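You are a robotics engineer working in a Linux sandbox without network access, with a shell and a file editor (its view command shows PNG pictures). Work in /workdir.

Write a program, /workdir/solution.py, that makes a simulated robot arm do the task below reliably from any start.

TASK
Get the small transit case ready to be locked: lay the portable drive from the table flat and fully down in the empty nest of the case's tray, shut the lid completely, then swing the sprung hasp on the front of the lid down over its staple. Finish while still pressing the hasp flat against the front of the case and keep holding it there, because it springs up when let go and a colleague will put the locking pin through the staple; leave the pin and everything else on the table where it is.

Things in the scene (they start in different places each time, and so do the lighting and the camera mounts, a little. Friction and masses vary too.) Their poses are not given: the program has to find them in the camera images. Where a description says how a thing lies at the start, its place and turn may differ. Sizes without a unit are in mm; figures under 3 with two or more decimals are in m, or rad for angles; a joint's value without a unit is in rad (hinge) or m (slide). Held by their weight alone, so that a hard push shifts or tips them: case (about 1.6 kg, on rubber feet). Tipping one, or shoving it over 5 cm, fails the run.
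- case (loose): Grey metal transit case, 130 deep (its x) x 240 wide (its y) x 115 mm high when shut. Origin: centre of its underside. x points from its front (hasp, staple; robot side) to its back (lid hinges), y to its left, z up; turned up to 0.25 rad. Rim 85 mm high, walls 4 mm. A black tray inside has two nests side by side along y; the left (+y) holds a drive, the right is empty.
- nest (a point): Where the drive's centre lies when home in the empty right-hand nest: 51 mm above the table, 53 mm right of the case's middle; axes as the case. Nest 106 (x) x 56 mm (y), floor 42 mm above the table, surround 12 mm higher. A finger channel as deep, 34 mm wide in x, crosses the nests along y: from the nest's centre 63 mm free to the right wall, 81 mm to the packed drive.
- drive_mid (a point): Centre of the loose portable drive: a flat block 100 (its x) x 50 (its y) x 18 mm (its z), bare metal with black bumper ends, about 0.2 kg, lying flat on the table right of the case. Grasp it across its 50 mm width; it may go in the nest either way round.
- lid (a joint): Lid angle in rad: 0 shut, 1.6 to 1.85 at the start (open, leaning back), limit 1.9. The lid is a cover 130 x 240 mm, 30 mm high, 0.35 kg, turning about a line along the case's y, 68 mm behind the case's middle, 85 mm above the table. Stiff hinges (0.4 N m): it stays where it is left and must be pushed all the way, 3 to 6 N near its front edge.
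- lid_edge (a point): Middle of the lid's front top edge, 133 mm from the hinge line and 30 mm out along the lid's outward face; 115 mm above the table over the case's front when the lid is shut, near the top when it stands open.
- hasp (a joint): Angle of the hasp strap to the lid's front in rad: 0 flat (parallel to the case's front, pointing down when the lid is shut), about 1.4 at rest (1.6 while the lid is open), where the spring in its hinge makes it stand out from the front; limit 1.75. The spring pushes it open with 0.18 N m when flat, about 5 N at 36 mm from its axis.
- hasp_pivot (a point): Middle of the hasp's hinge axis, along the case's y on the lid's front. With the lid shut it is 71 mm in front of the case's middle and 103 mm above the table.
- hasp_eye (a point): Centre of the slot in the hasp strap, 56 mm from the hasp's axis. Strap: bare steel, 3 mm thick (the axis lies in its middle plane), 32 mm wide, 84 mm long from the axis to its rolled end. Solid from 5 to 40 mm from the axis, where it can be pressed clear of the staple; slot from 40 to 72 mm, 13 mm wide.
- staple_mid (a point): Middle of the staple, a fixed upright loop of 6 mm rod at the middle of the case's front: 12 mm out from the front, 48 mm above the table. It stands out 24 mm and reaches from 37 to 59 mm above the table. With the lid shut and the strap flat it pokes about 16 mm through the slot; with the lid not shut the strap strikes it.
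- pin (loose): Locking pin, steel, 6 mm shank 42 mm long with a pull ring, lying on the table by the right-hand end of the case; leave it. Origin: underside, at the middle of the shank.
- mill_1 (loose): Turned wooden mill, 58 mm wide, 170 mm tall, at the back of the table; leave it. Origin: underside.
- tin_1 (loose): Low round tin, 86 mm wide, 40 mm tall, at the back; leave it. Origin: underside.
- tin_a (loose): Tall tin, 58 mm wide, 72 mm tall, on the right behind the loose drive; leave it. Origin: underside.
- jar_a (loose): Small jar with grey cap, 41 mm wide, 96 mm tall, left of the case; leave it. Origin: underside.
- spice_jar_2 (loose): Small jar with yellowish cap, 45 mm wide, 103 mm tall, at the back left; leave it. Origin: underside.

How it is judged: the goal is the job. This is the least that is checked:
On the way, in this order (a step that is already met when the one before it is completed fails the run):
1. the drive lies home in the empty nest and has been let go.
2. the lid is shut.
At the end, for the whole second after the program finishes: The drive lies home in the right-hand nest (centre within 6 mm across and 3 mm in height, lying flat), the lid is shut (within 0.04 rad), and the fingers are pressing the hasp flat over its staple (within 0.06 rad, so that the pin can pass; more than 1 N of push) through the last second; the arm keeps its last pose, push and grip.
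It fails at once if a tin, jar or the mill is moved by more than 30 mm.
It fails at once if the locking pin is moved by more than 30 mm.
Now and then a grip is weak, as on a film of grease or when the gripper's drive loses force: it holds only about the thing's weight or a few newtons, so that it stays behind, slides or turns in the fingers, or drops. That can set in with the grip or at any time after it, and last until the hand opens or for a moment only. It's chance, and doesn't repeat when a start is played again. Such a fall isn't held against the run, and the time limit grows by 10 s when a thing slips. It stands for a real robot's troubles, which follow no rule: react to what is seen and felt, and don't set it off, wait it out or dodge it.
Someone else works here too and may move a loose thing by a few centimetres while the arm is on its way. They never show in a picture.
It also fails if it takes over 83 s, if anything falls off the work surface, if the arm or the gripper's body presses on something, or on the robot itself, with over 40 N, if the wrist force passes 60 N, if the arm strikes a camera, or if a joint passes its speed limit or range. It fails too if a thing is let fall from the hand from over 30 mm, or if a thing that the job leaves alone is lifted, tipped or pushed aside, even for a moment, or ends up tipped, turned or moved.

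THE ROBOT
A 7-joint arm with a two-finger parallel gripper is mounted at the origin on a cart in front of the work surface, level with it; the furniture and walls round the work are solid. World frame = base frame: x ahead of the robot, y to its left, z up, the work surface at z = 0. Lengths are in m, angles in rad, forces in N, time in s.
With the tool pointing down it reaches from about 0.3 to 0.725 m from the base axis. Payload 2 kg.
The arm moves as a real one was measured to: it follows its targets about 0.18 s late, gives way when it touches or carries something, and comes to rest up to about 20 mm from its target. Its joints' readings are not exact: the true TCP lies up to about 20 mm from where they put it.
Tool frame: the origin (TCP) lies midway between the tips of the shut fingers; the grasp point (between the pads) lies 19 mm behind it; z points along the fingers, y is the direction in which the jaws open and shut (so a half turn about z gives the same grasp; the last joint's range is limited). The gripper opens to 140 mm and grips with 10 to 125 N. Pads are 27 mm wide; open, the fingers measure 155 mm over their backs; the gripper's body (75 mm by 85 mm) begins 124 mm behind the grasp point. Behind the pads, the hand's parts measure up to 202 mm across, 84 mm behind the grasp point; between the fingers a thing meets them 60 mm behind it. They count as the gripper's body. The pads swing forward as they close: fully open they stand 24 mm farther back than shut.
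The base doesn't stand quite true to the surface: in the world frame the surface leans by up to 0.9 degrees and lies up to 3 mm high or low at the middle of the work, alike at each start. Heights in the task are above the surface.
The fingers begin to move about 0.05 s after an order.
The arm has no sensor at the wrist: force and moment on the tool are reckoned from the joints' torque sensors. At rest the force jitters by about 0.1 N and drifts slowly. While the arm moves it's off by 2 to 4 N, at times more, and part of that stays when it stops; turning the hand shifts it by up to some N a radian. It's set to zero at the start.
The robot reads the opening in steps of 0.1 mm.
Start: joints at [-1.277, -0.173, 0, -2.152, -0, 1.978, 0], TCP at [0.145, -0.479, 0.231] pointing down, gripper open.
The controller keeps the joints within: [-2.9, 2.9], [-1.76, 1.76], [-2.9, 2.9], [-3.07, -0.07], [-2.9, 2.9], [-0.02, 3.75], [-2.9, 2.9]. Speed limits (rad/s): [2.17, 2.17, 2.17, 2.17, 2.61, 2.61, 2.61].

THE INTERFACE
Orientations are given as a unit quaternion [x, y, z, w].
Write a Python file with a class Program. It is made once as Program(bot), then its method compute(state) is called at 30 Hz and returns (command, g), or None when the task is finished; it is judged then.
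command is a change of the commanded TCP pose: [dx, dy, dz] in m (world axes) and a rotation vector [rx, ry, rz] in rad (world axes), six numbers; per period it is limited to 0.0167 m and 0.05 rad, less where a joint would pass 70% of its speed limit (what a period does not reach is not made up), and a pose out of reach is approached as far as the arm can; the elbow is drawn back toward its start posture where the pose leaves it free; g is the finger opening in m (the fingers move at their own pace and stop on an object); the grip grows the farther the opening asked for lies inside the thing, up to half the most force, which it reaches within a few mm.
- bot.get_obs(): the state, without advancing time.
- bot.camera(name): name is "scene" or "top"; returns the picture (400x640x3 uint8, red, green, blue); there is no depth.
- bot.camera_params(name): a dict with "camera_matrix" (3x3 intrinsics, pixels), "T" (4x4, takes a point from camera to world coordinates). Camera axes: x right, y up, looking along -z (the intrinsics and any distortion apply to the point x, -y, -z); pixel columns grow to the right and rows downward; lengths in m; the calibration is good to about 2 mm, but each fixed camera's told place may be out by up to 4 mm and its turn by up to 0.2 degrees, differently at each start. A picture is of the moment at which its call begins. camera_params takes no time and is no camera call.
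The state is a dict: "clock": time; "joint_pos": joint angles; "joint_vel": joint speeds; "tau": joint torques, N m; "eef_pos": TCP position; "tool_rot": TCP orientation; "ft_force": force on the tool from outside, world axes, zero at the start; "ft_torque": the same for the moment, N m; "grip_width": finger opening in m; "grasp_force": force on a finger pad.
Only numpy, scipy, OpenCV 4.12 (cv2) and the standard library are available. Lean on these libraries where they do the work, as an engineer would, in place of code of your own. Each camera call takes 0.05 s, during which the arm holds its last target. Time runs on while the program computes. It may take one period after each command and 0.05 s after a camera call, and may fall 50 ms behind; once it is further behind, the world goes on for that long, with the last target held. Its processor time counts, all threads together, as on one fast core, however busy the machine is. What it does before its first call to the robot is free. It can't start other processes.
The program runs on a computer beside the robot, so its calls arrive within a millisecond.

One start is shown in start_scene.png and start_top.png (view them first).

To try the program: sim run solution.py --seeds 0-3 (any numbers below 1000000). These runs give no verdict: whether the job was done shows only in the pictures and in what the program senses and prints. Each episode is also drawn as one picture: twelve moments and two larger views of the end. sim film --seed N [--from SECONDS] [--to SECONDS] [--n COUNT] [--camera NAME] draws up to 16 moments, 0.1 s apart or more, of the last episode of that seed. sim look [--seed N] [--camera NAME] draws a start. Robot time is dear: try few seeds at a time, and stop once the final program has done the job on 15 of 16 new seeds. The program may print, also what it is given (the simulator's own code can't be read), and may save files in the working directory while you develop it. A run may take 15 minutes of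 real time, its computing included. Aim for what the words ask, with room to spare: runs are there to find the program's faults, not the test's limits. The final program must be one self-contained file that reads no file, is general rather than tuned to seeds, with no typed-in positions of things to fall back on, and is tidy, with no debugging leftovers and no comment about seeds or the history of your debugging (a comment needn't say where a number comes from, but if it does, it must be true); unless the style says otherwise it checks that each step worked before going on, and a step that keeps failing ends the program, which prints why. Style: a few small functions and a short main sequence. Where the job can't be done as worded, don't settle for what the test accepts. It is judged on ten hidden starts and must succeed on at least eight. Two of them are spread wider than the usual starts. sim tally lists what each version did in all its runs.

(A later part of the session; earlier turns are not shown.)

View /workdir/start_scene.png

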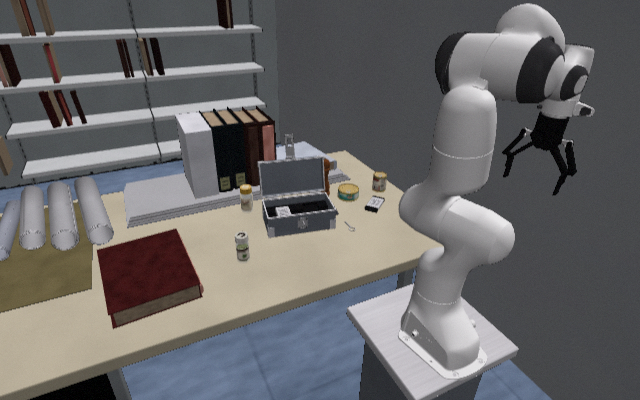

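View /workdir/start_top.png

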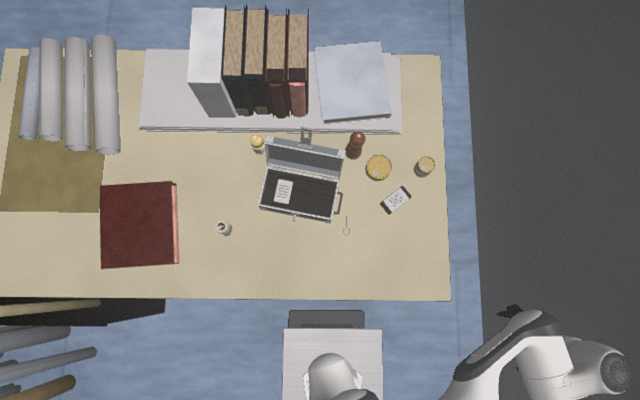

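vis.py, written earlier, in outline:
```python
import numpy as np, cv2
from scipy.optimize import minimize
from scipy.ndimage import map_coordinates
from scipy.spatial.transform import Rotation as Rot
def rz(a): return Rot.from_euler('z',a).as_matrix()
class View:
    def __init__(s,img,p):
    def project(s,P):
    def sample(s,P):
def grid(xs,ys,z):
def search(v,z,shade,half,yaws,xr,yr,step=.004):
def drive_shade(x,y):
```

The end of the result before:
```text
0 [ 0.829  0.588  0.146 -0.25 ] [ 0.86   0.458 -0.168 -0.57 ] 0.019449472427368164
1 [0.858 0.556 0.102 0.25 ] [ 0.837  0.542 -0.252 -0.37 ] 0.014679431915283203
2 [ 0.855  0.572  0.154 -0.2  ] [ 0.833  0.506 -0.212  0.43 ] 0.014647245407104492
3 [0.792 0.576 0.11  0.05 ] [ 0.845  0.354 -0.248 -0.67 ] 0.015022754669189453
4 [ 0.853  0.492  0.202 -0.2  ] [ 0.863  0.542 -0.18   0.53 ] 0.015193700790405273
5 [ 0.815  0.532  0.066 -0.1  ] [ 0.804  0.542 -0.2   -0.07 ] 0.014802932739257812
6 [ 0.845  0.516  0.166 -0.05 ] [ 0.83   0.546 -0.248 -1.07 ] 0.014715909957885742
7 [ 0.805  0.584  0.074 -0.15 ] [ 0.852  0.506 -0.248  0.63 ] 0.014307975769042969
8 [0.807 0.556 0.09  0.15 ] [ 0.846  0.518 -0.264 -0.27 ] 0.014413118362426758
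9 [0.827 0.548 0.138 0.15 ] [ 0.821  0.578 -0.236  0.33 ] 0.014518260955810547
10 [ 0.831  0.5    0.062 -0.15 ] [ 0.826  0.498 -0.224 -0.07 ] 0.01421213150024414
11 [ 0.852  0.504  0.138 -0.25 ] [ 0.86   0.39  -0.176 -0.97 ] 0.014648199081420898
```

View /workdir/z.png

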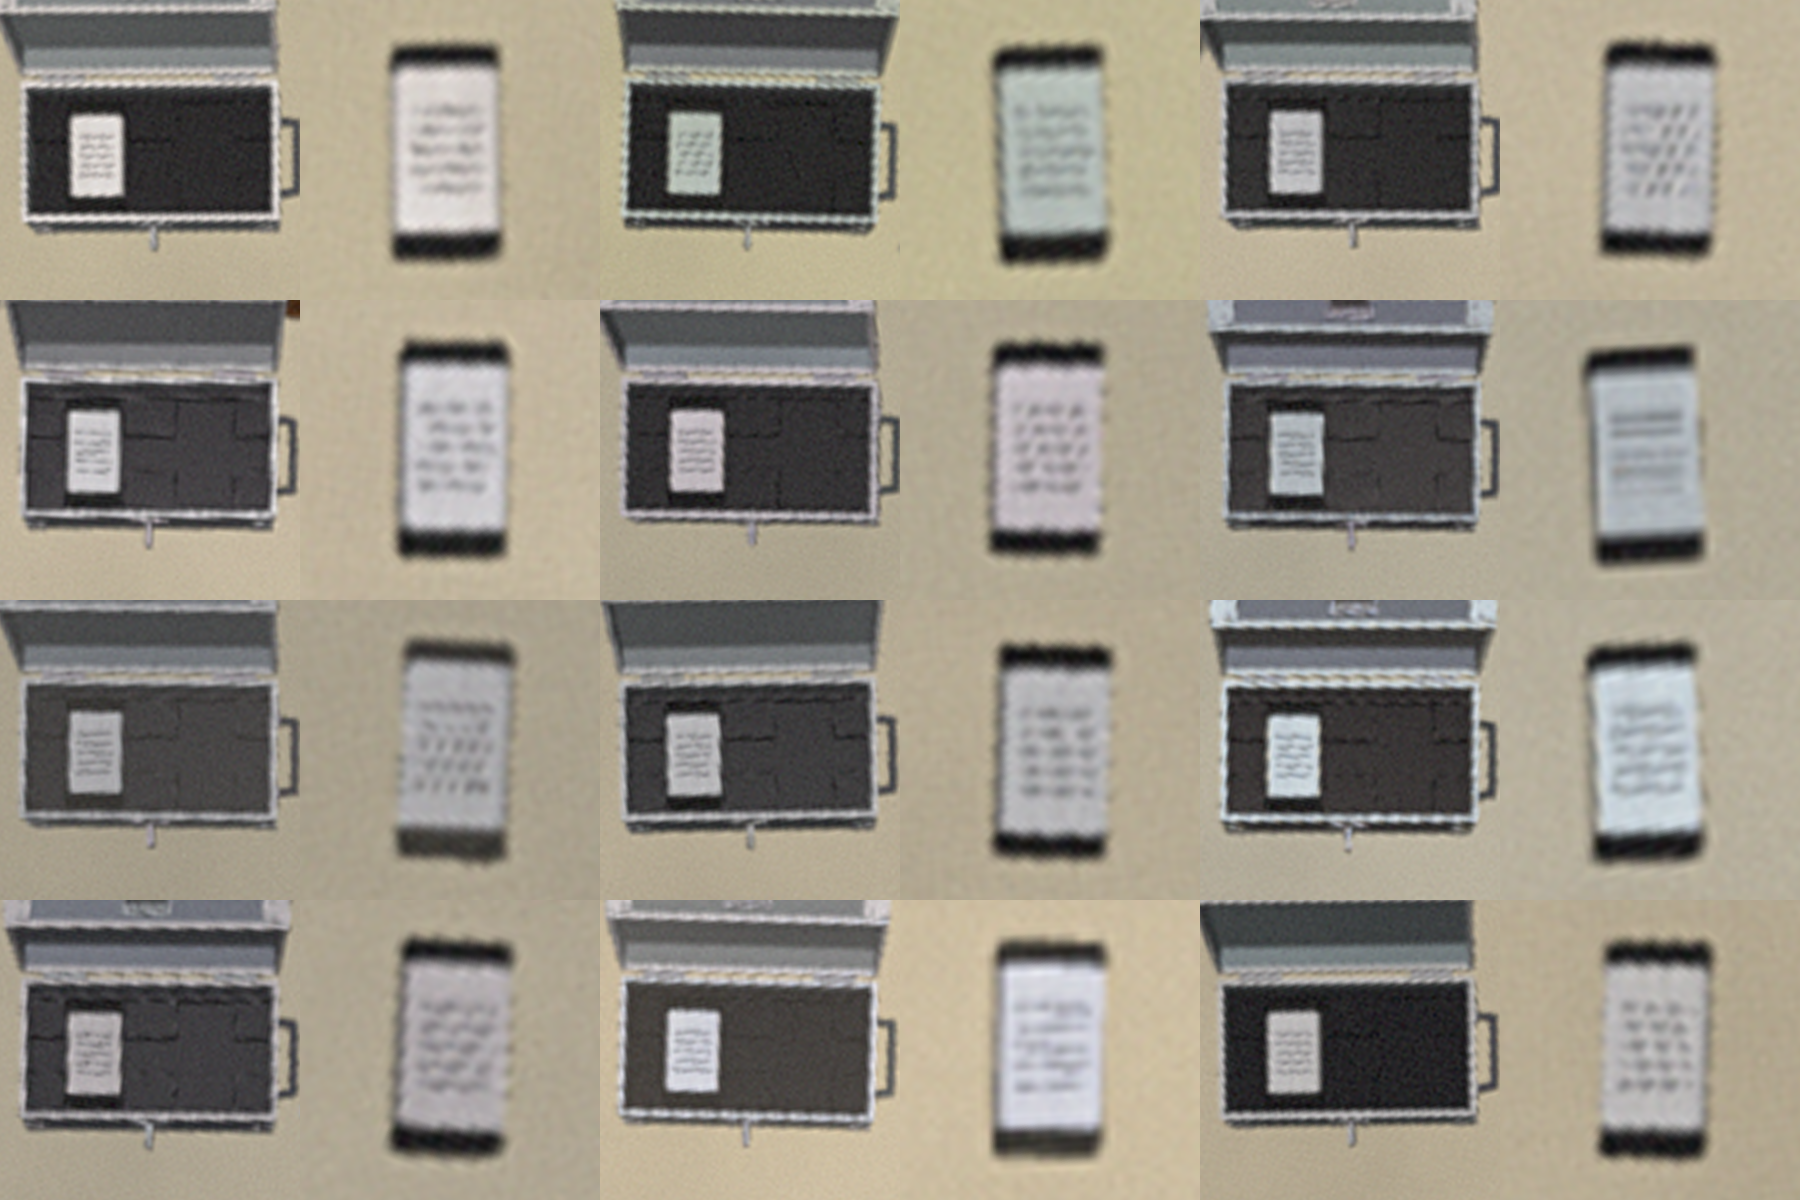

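```bash
cd /workdir; cat vis.py | sed '/^if __name__/,$d' > e1.py; cat >> e1.py <<'E'
import pickle
def down(yaw,tilt=0): return Rot.from_euler('z',yaw)*Rot.from_euler('y',-tilt)*Rot.from_euler('x',np.pi)
class Program:
    def __init__(s,bot):
        s.bot=bot; s.st=bot.get_obs(); s.p=s.st['eef_pos'].copy(); s.R=Rot.from_quat(s.st['tool_rot']); s.g=.14
        s.log=[];s.pics=[]; s.gen=s.main(); s.tag=''
    def compute(s,st):
        s.st=st; p,R=s.p.copy(),s.R
        try: next(s.gen)
        except StopIteration:
            pickle.dump((s.log,s.pics),open(f'data/e1_{s.key}.pkl','wb')); return None
        s.log.append(dict(st,cp=s.p.copy(),cR=s.R.as_quat(),tag=s.tag))
        return np.r_[s.p-p,(s.R*R.inv()).as_rotvec()],s.g
    def snap(s):
        s.pics.append({n:(s.bot.camera(n),s.bot.camera_params(n)) for n in('scene','top')}|{'obs':s.bot.get_obs()})
    def wait(s,t):
        for i in range(int(t*30)): yield
    def move(s,p,R=None,v=.25,w=.8):
        p0,R0=s.p.copy(),s.R; R=R0 if R is None else R; rv=(R*R0.inv()).as_rotvec()
        n=int(30*max(np.linalg.norm(p-p0)/v,np.linalg.norm(rv)/w,.3))
        for i in range(1,n+1):
            u=i/n;u=u*u*(3-2*u); s.p=p0+u*(p-p0); s.R=Rot.from_rotvec(u*rv)*R0; yield
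    def rep(s):
        print(s.tag,'err',np.round((s.st['eef_pos']-s.p)*1e3,1),np.round((Rot.from_quat(s.st['tool_rot'])*s.R.inv()).as_rotvec(),3),np.round(s.st['ft_force'],1),np.round(s.st['joint_pos'],2))
    def main(s):
        s.snap(); v=View(*s.pics[0]['top']); s.key=int(v.T[0,3]*1e7)
        c=search(v,.085,case_shade,(.08,.135),np.arange(-.4,.41,.05),(.3,.8),(-.25,.4))
        e=search(v,.018,drive_shade,(.06,.06),np.arange(-1.57,1.57,.1),(.25,.8),(-.5,.05))
        for tag,p,R,g in [('hover',[e[1],e[2],.15],down(e[3]),.12),('low',[e[1],e[2],.05],down(e[3]),.12),('shut',[e[1],e[2],.15],down(e[3]),0),
           ('tilt',[e[1],e[2],.15],down(0,.5),0.1),('front',[.36,0,.15],down(0),0.1),('case',[c[1]-.02,c[2]-.05,.14],down(c[3]),.05),('front2',[c[1]-.16,c[2],.14],down(c[3],.4),.0),('front3',[c[1]-.16,c[2],.04],down(c[3]),.0)]:
            s.tag=tag
            yield from s.move(np.array(p),R); s.g=g; yield from s.wait(1.2); s.rep(); s.snap()
        s.tag='touch'; f0=s.st['ft_force'][2]
        while s.st['ft_force'][2]-f0<12 and s.p[2]>-.05:
            s.p=s.p+[0,0,-.02/30]; yield
        yield from s.wait(.7); s.rep(); s.snap()
        s.tag='up'; yield from s.move(s.p+[0,0,.05]); yield from s.wait(.5)
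        s.tag='slow'
        for d in ([1,0,0],[-1,0,0],[0,1,0],[0,-1,0]):
            for i in range(45): s.p=s.p+np.array(d)*.015/30; yield
            yield from s.wait(.5)
E
sim run e1.py --seeds 0-1; ls data pics
```

```text
seed 0: ran (30.37 s)
  peaks (forces smoothed over 0.04 s; joint_speed as a share of its limit): {'wrist_N': 14.69, 'joint_speed': 0.64}
  printed:
    hover err [-7.4  3.5 -0.6] [0.012 0.003 0.013] [-3.1  1.1 -2.8] [-0.62 -0.16  0.26 -2.34  0.06  2.18  0.16]
    low err [-3.6  2.2 -6.1] [0.016 0.008 0.013] [-3.8  0.6 -0.8] [-0.51  0.05  0.16 -2.42  0.01  2.46  0.2 ]
    shut err [ 3.5 -5.   0.3] [-0.012 -0.012  0.013] [-2.3 -0.2 -1.5] [-0.45 -0.13  0.09 -2.33  0.01  2.21  0.2 ]
    tilt err [-3.2 -2.5 -4.8] [ 0.01   0.024 -0.009] [-2.5 -0.7 -2.6] [-0.18 -0.45 -0.27 -2.84  0.28  2.82 -0.68]
    front err [ 0.5 -0.3 -3.1] [ 0.006 -0.022  0.012] [-4.7 -3.   0.8] [-0.16 -0.57  0.15 -2.73  0.11  2.19 -0.1 ]
    case err [ 3.3  1.  -6.7] [ 0.01  -0.017  0.016] [-3.6  0.2 -1.2] [ 0.    0.13  0.17 -2.05 -0.02  2.2   0.41]
    front2 err [ 20.2 -10.7   1.9] [0.005 0.078 0.006] [-5.1 -0.2 -1.9] [ 0.15 -0.4   0.25 -2.71 -0.19  2.56  0.78]
    front3 err [ 27.4 -10.6  -7.3] [ 0.005  0.044 -0.007] [-4.1  1.  -0.9] [ 0.21  0.07  0.07 -2.42  0.02  2.45  0.52]
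    touch err [ 20.3 -11.8  20.7] [-0.001  0.071 -0.01 ] [-8.3 -2.3 13.6] [ 0.25  0.13  0.03 -2.42  0.02  2.49  0.52]
seed 1: ran (30.6 s)
  peaks (forces smoothed over 0.04 s; joint_speed as a share of its limit): {'wrist_N': 14.94, 'joint_speed': 0.71}
  printed:
    hover err [-4.8  0.2 -3.5] [-0.003  0.003 -0.015] [ 0.1  4.8 -0.8] [-0.65  0.18  0.22 -1.95 -0.05  2.12 -0.02]
    low err [-3.1  0.4 -7. ] [ 0.004  0.011 -0.012] [ 0.6  3.9 -0.9] [-0.55  0.33  0.12 -2.02 -0.05  2.34 -0.02]
    shut err [ 3.3 -5.6 -1.1] [-0.017 -0.009 -0.013] [-0.4  3.   0.8] [-0.51  0.19  0.08 -1.94 -0.03  2.14 -0.03]
    tilt err [ 0.6 -0.6 -5.8] [ 0.02   0.036 -0.016] [0.9 3.5 2.4] [-0.48 -0.07 -0.02 -2.44  0.57  2.72 -0.95]
    front err [5.7 0.8 0.5] [0.007 0.002 0.   ] [ 3.5  3.7 -0.3] [-0.23 -0.53  0.22 -2.68  0.14  2.15 -0.12]
    case err [-0.   2.9 -6.3] [ 0.005  0.012 -0.031] [0.2 4.4 1.6] [-0.06  0.04  0.16 -2.16 -0.    2.19 -0.12]
    front2 err [ 25.2 -12.    1.4] [-0.029  0.111 -0.014] [0.2 5.5 0.6] [ 0.08 -0.55  0.14 -2.84  0.15  2.57 -0.13]
    front3 err [31.5 -6.2 -5.8] [-0.006  0.078  0.   ] [-1.   3.9  0.3] [ 0.09 -0.    0.12 -2.5   0.02  2.42 -0.05]
    touch err [25.5 -8.3 21.6] [-0.015  0.102 -0.   ] [-2.4  1.  14.3] [ 0.17  0.07  0.04 -2.5   0.01  2.47 -0.04]
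seed 0 drawn, picture: /workdir/pics/film_16_0.png
seed 1 drawn, picture: /workdir/pics/film_16_1.png
2 run
data:
0.pkl
1.pkl
10.pkl
11.pkl
2.pkl
3.pkl
4.pkl
5.pkl
6.pkl
7.pkl
8.pkl
9.pkl
e1_2860539.pkl
e1_2883056.pkl

pics:
film_16_0.png
film_16_1.png
look_1.png
```

```bash
cd /workdir; python3 -c "import matplotlib" ; cat > plot.py <<'E'
import numpy as np,cv2
def plot(t,panels,fn,W=1600,H=220):
    ims=[]
    for name,Y in panels:
        Y=np.array(Y,float).reshape(len(t),-1); im=np.full((H,W,3),255,np.uint8); lo,hi=Y.min(),Y.max()+1e-9
        X=((np.array(t)-t[0])/(t[-1]-t[0])*(W-70)+60)
        for k in range(5):
            y=int(H-10-(H-20)*k/4); cv2.line(im,(60,y),(W,y),(220,)*3); cv2.putText(im,'%.1f'%(lo+(hi-lo)*k/4),(0,y+4),0,.45,(0,0,0))
        for s in range(int(t[0])+1,int(t[-1])+1):
            x=int((s-t[0])/(t[-1]-t[0])*(W-70)+60); cv2.line(im,(x,0),(x,H),(230,)*3); cv2.putText(im,str(s),(x,H-1),0,.35,(0,0,0))
        for k in range(Y.shape[1]):
            cv2.polylines(im,[np.c_[X,H-10-(Y[:,k]-lo)/(hi-lo)*(H-20)].astype(np.int32)],0,[(0,0,255),(0,160,0),(255,0,0),(200,150,255),(150,230,150),(255,200,150)][k%6],1,cv2.LINE_AA)
        cv2.putText(im,name,(70,15),0,.5,(0,0,0)); ims.append(im)
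    cv2.imwrite(fn,np.vstack(ims))
E
python3 -c "
import pickle,numpy as np,cv2
from plot import plot
from vis import *
log,pics=pickle.load(open('data/e1_2860539.pkl','rb'))
A=lambda k,L:np.array([l[k] for l in L])
L=[l for l in log if l['tag'] in('touch','up','slow')]
plot(A('clock',L),[('pos',np.c_[A('eef_pos',L)-L[0]['eef_pos'],A('cp',L)-L[0]['cp']]*1e3),('F',A('ft_force',L)),('M',A('ft_torque',L))],'p.png',H=330)
out=[]
for p in pics[1:]:
  for n in('top','scene'):
    v=View(*p[n]);u=v.project(p['obs']['eef_pos']);im=cv2.resize(cv2.getRectSubPix(p[n][0],(100,100),tuple(u-[0,10 if n=='scene' else 0])),None,fx=3.2,fy=3.2,interpolation=cv2.INTER_CUBIC)[...,::-1].copy()
    cv2.circle(im,(160,160+32*(n=='scene')),2,(0,0,255),-1);out.append(im)
cv2.imwrite('z.png',np.vstack([np.hstack(out[i:i+6]) for i in range(0,18,6)]))
"
```

View /workdir/z.png

View /workdir/p.png

View /workdir/pics/film_16_0.png

```text
Traceback (most recent call last):
  File "<string>", line 1, in <module>
    import matplotlib
ModuleNotFoundError: No module named 'matplotlib'
```

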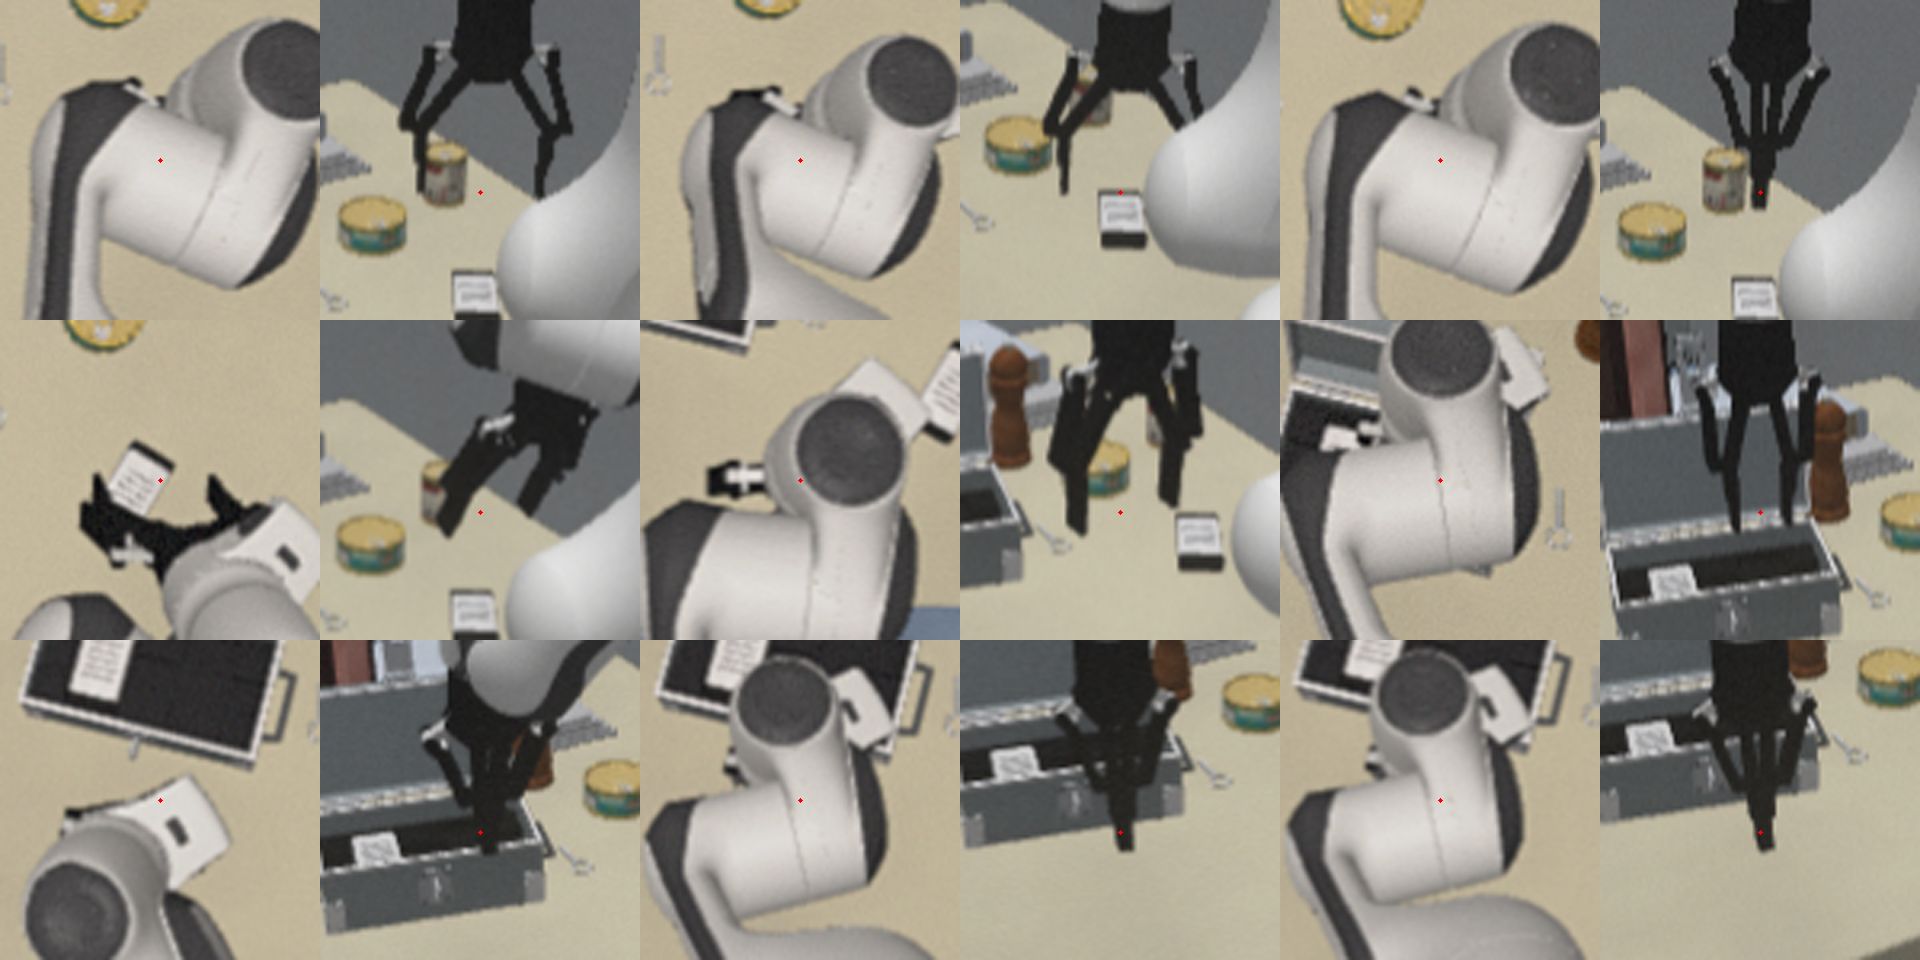

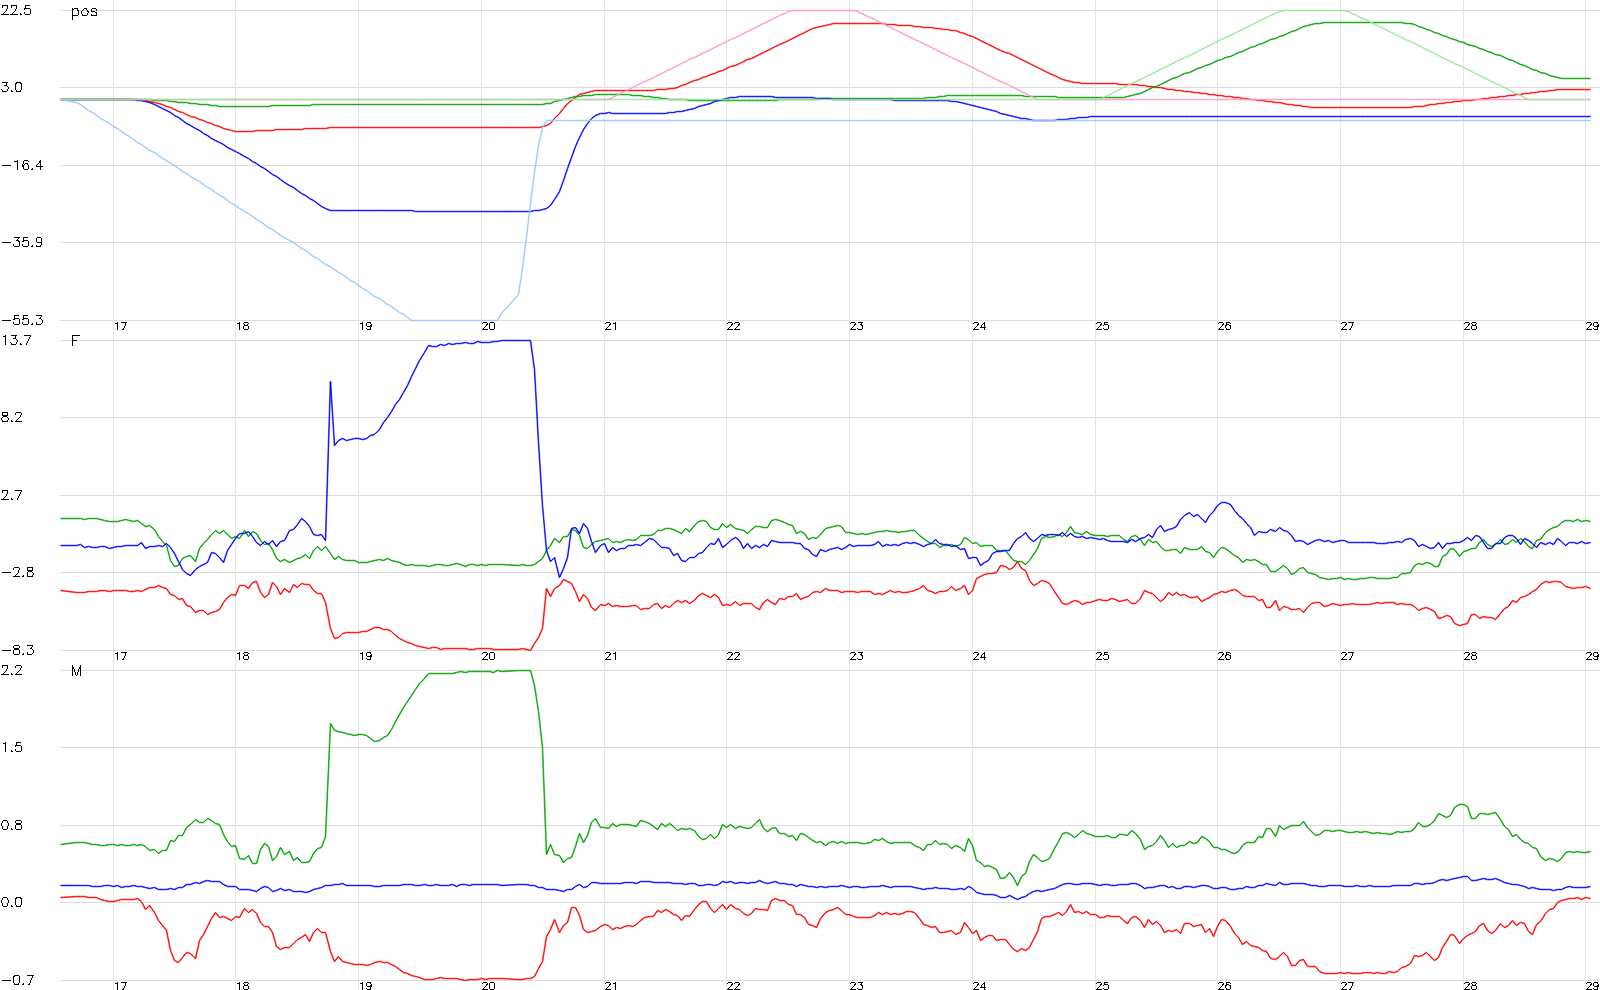

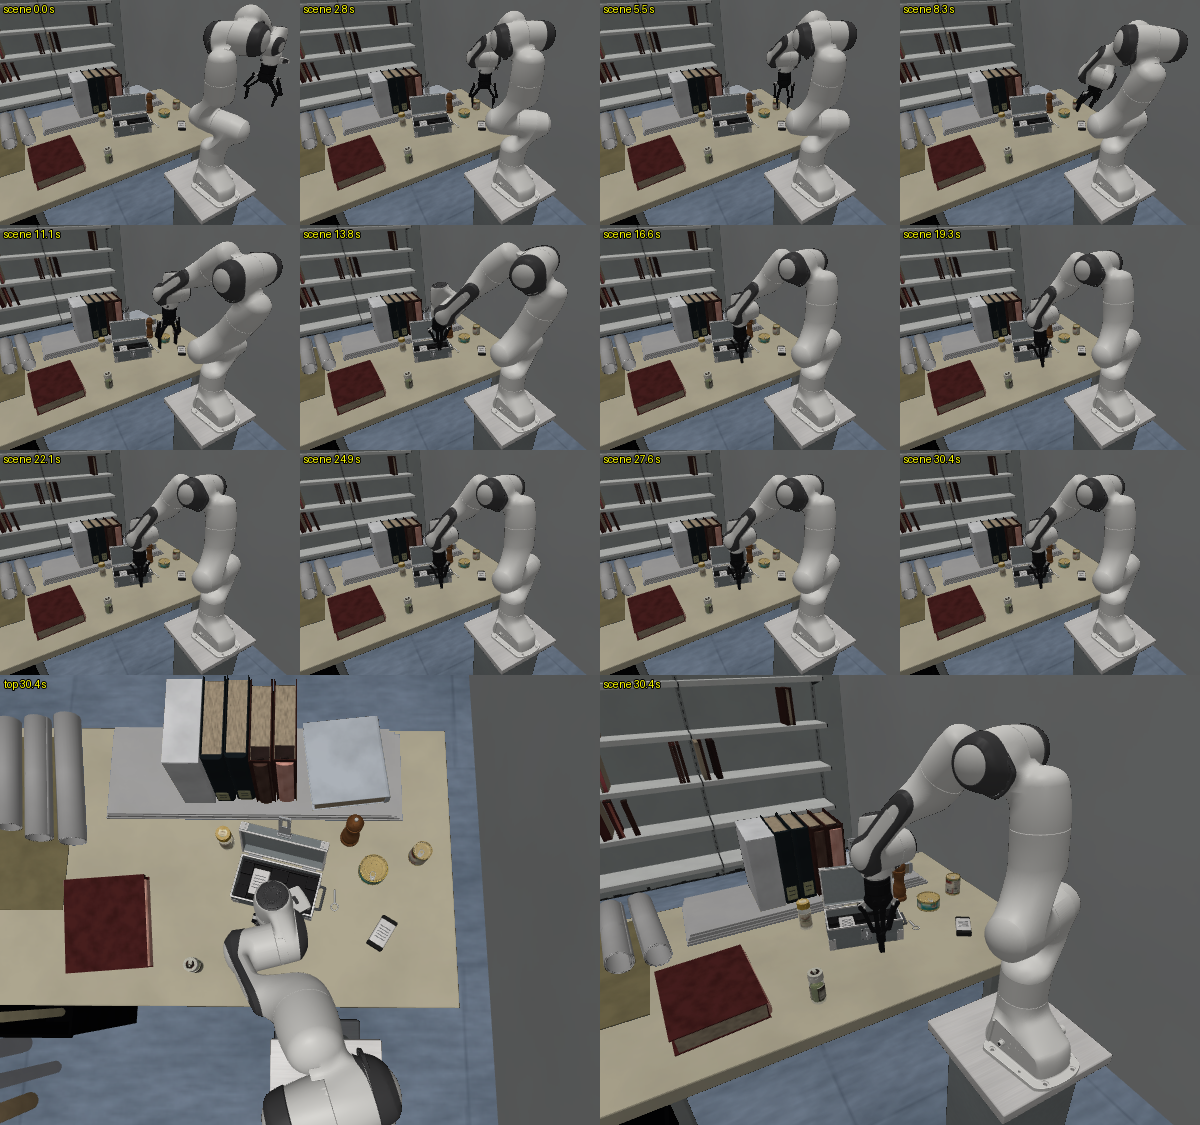

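```bash
cd /workdir; cat > kin.py <<'E'
import numpy as np
from scipy.spatial.transform import Rotation as Rot
DH=[(0,.333,0),(0,0,-1),(0,.316,1),(.0825,0,1),(-.0825,.384,-1),(0,0,1),(.088,0,1)]
def fk(q,L=0):
    T=np.eye(4)
    for (a,d,s),t in zip(DH,q):
        al=s*np.pi/2;ca,sa,c,n=np.cos(al),np.sin(al),np.cos(t),np.sin(t)
        T=T@np.array([[c,-n,0,a],[n*ca,c*ca,-sa,-d*sa],[n*sa,c*sa,ca,d*ca],[0,0,0,1]])
    return T[:3,3]+T[:3,2]*L,T[:3,:3]
E
cat > t2.py <<'E'
import pickle,time
from vis import *; from kin import *
from scipy.optimize import least_squares
def pads(w):
    back=.1*(np.cos(.05)-np.sqrt(1-(w/.2-.05)**2))
    return [np.array([[x,s*(w/2+t*k),-back-z] for x in(-.0135,.0135) for z,t in((0,.0075),(.05,.013)) for k in(0,1)]) for s in(1,-1)]
def match(v,bg,solid,reach=12,S=4):
    u=v.project(solid); lo=np.floor(u.min(0)).astype(int)-2; n=np.ceil(u.max(0)).astype(int)+3-lo
    t=np.zeros(n[::-1]*S,np.uint8); cv2.fillConvexPoly(t,cv2.convexHull(np.int32(((u-lo+.5)*S-.5)*16)),255,cv2.LINE_8,4)
    a=np.clip((bg.img-v.img)/np.maximum(bg.img-25,30),0,1)
    roi=a[lo[1]-reach:lo[1]+n[1]+reach,lo[0]-reach:lo[0]+n[0]+reach]
    roi=cv2.resize(roi,None,fx=S,fy=S,interpolation=cv2.INTER_LINEAR)
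    return roi,t
for f in('2860539','2883056'):
    log,pics=pickle.load(open(f'data/e1_{f}.pkl','rb'))
    o=pics[3]['obs'];p,R=fk(o['joint_pos']);print(R.T@(o['eef_pos']-p),(Rot.from_matrix(R).inv()*Rot.from_quat(o['tool_rot'])).as_rotvec(),pics[-1]['obs']['eef_pos'])
    out=[]
    for k,n in((1,'scene'),(3,'scene'),(4,'scene'),(4,'top'),(6,'scene'),(8,'scene')):
        P=pics[k];o=P['obs'];v=View(*P[n]);bg=View(*pics[0][n]);R=Rot.from_quat(o['tool_rot'])
        a=np.clip((bg.img-v.img)/np.maximum(bg.img-25,30),0,1);c=v.project(o['eef_pos']).astype(int)-[30,35]
        im=cv2.cvtColor(cv2.resize(np.uint8(255-255*a[c[1]:c[1]+60,c[0]:c[0]+60]),None,fx=10,fy=10,interpolation=cv2.INTER_LINEAR),8)
        for s in pads(o['grip_width']):
            u=(v.project(R.apply(s)+o['eef_pos'])-c+.5)*10;cv2.polylines(im,[cv2.convexHull(np.int32(u))],1,(0,0,255))
        out.append(im)
    cv2.imwrite(f'z{f[:3]}.png',np.vstack([np.hstack(out[:3]),np.hstack(out[3:])]))
E
python3 t2.py
```

View /workdir/z286.png

View /workdir/z288.png

```text
[-1.35845675e-16 -9.11288068e-16  3.50866000e-01] [ 1.76074433e-15 -4.31078784e-16 -2.08539512e-16] [0.44826176 0.13421633 0.00470016]
[ 2.74918415e-17 -6.74720128e-16  3.50866000e-01] [1.76334641e-15 1.46584134e-16 1.24940748e-16] [0.42154041 0.09366246 0.00497667]
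```

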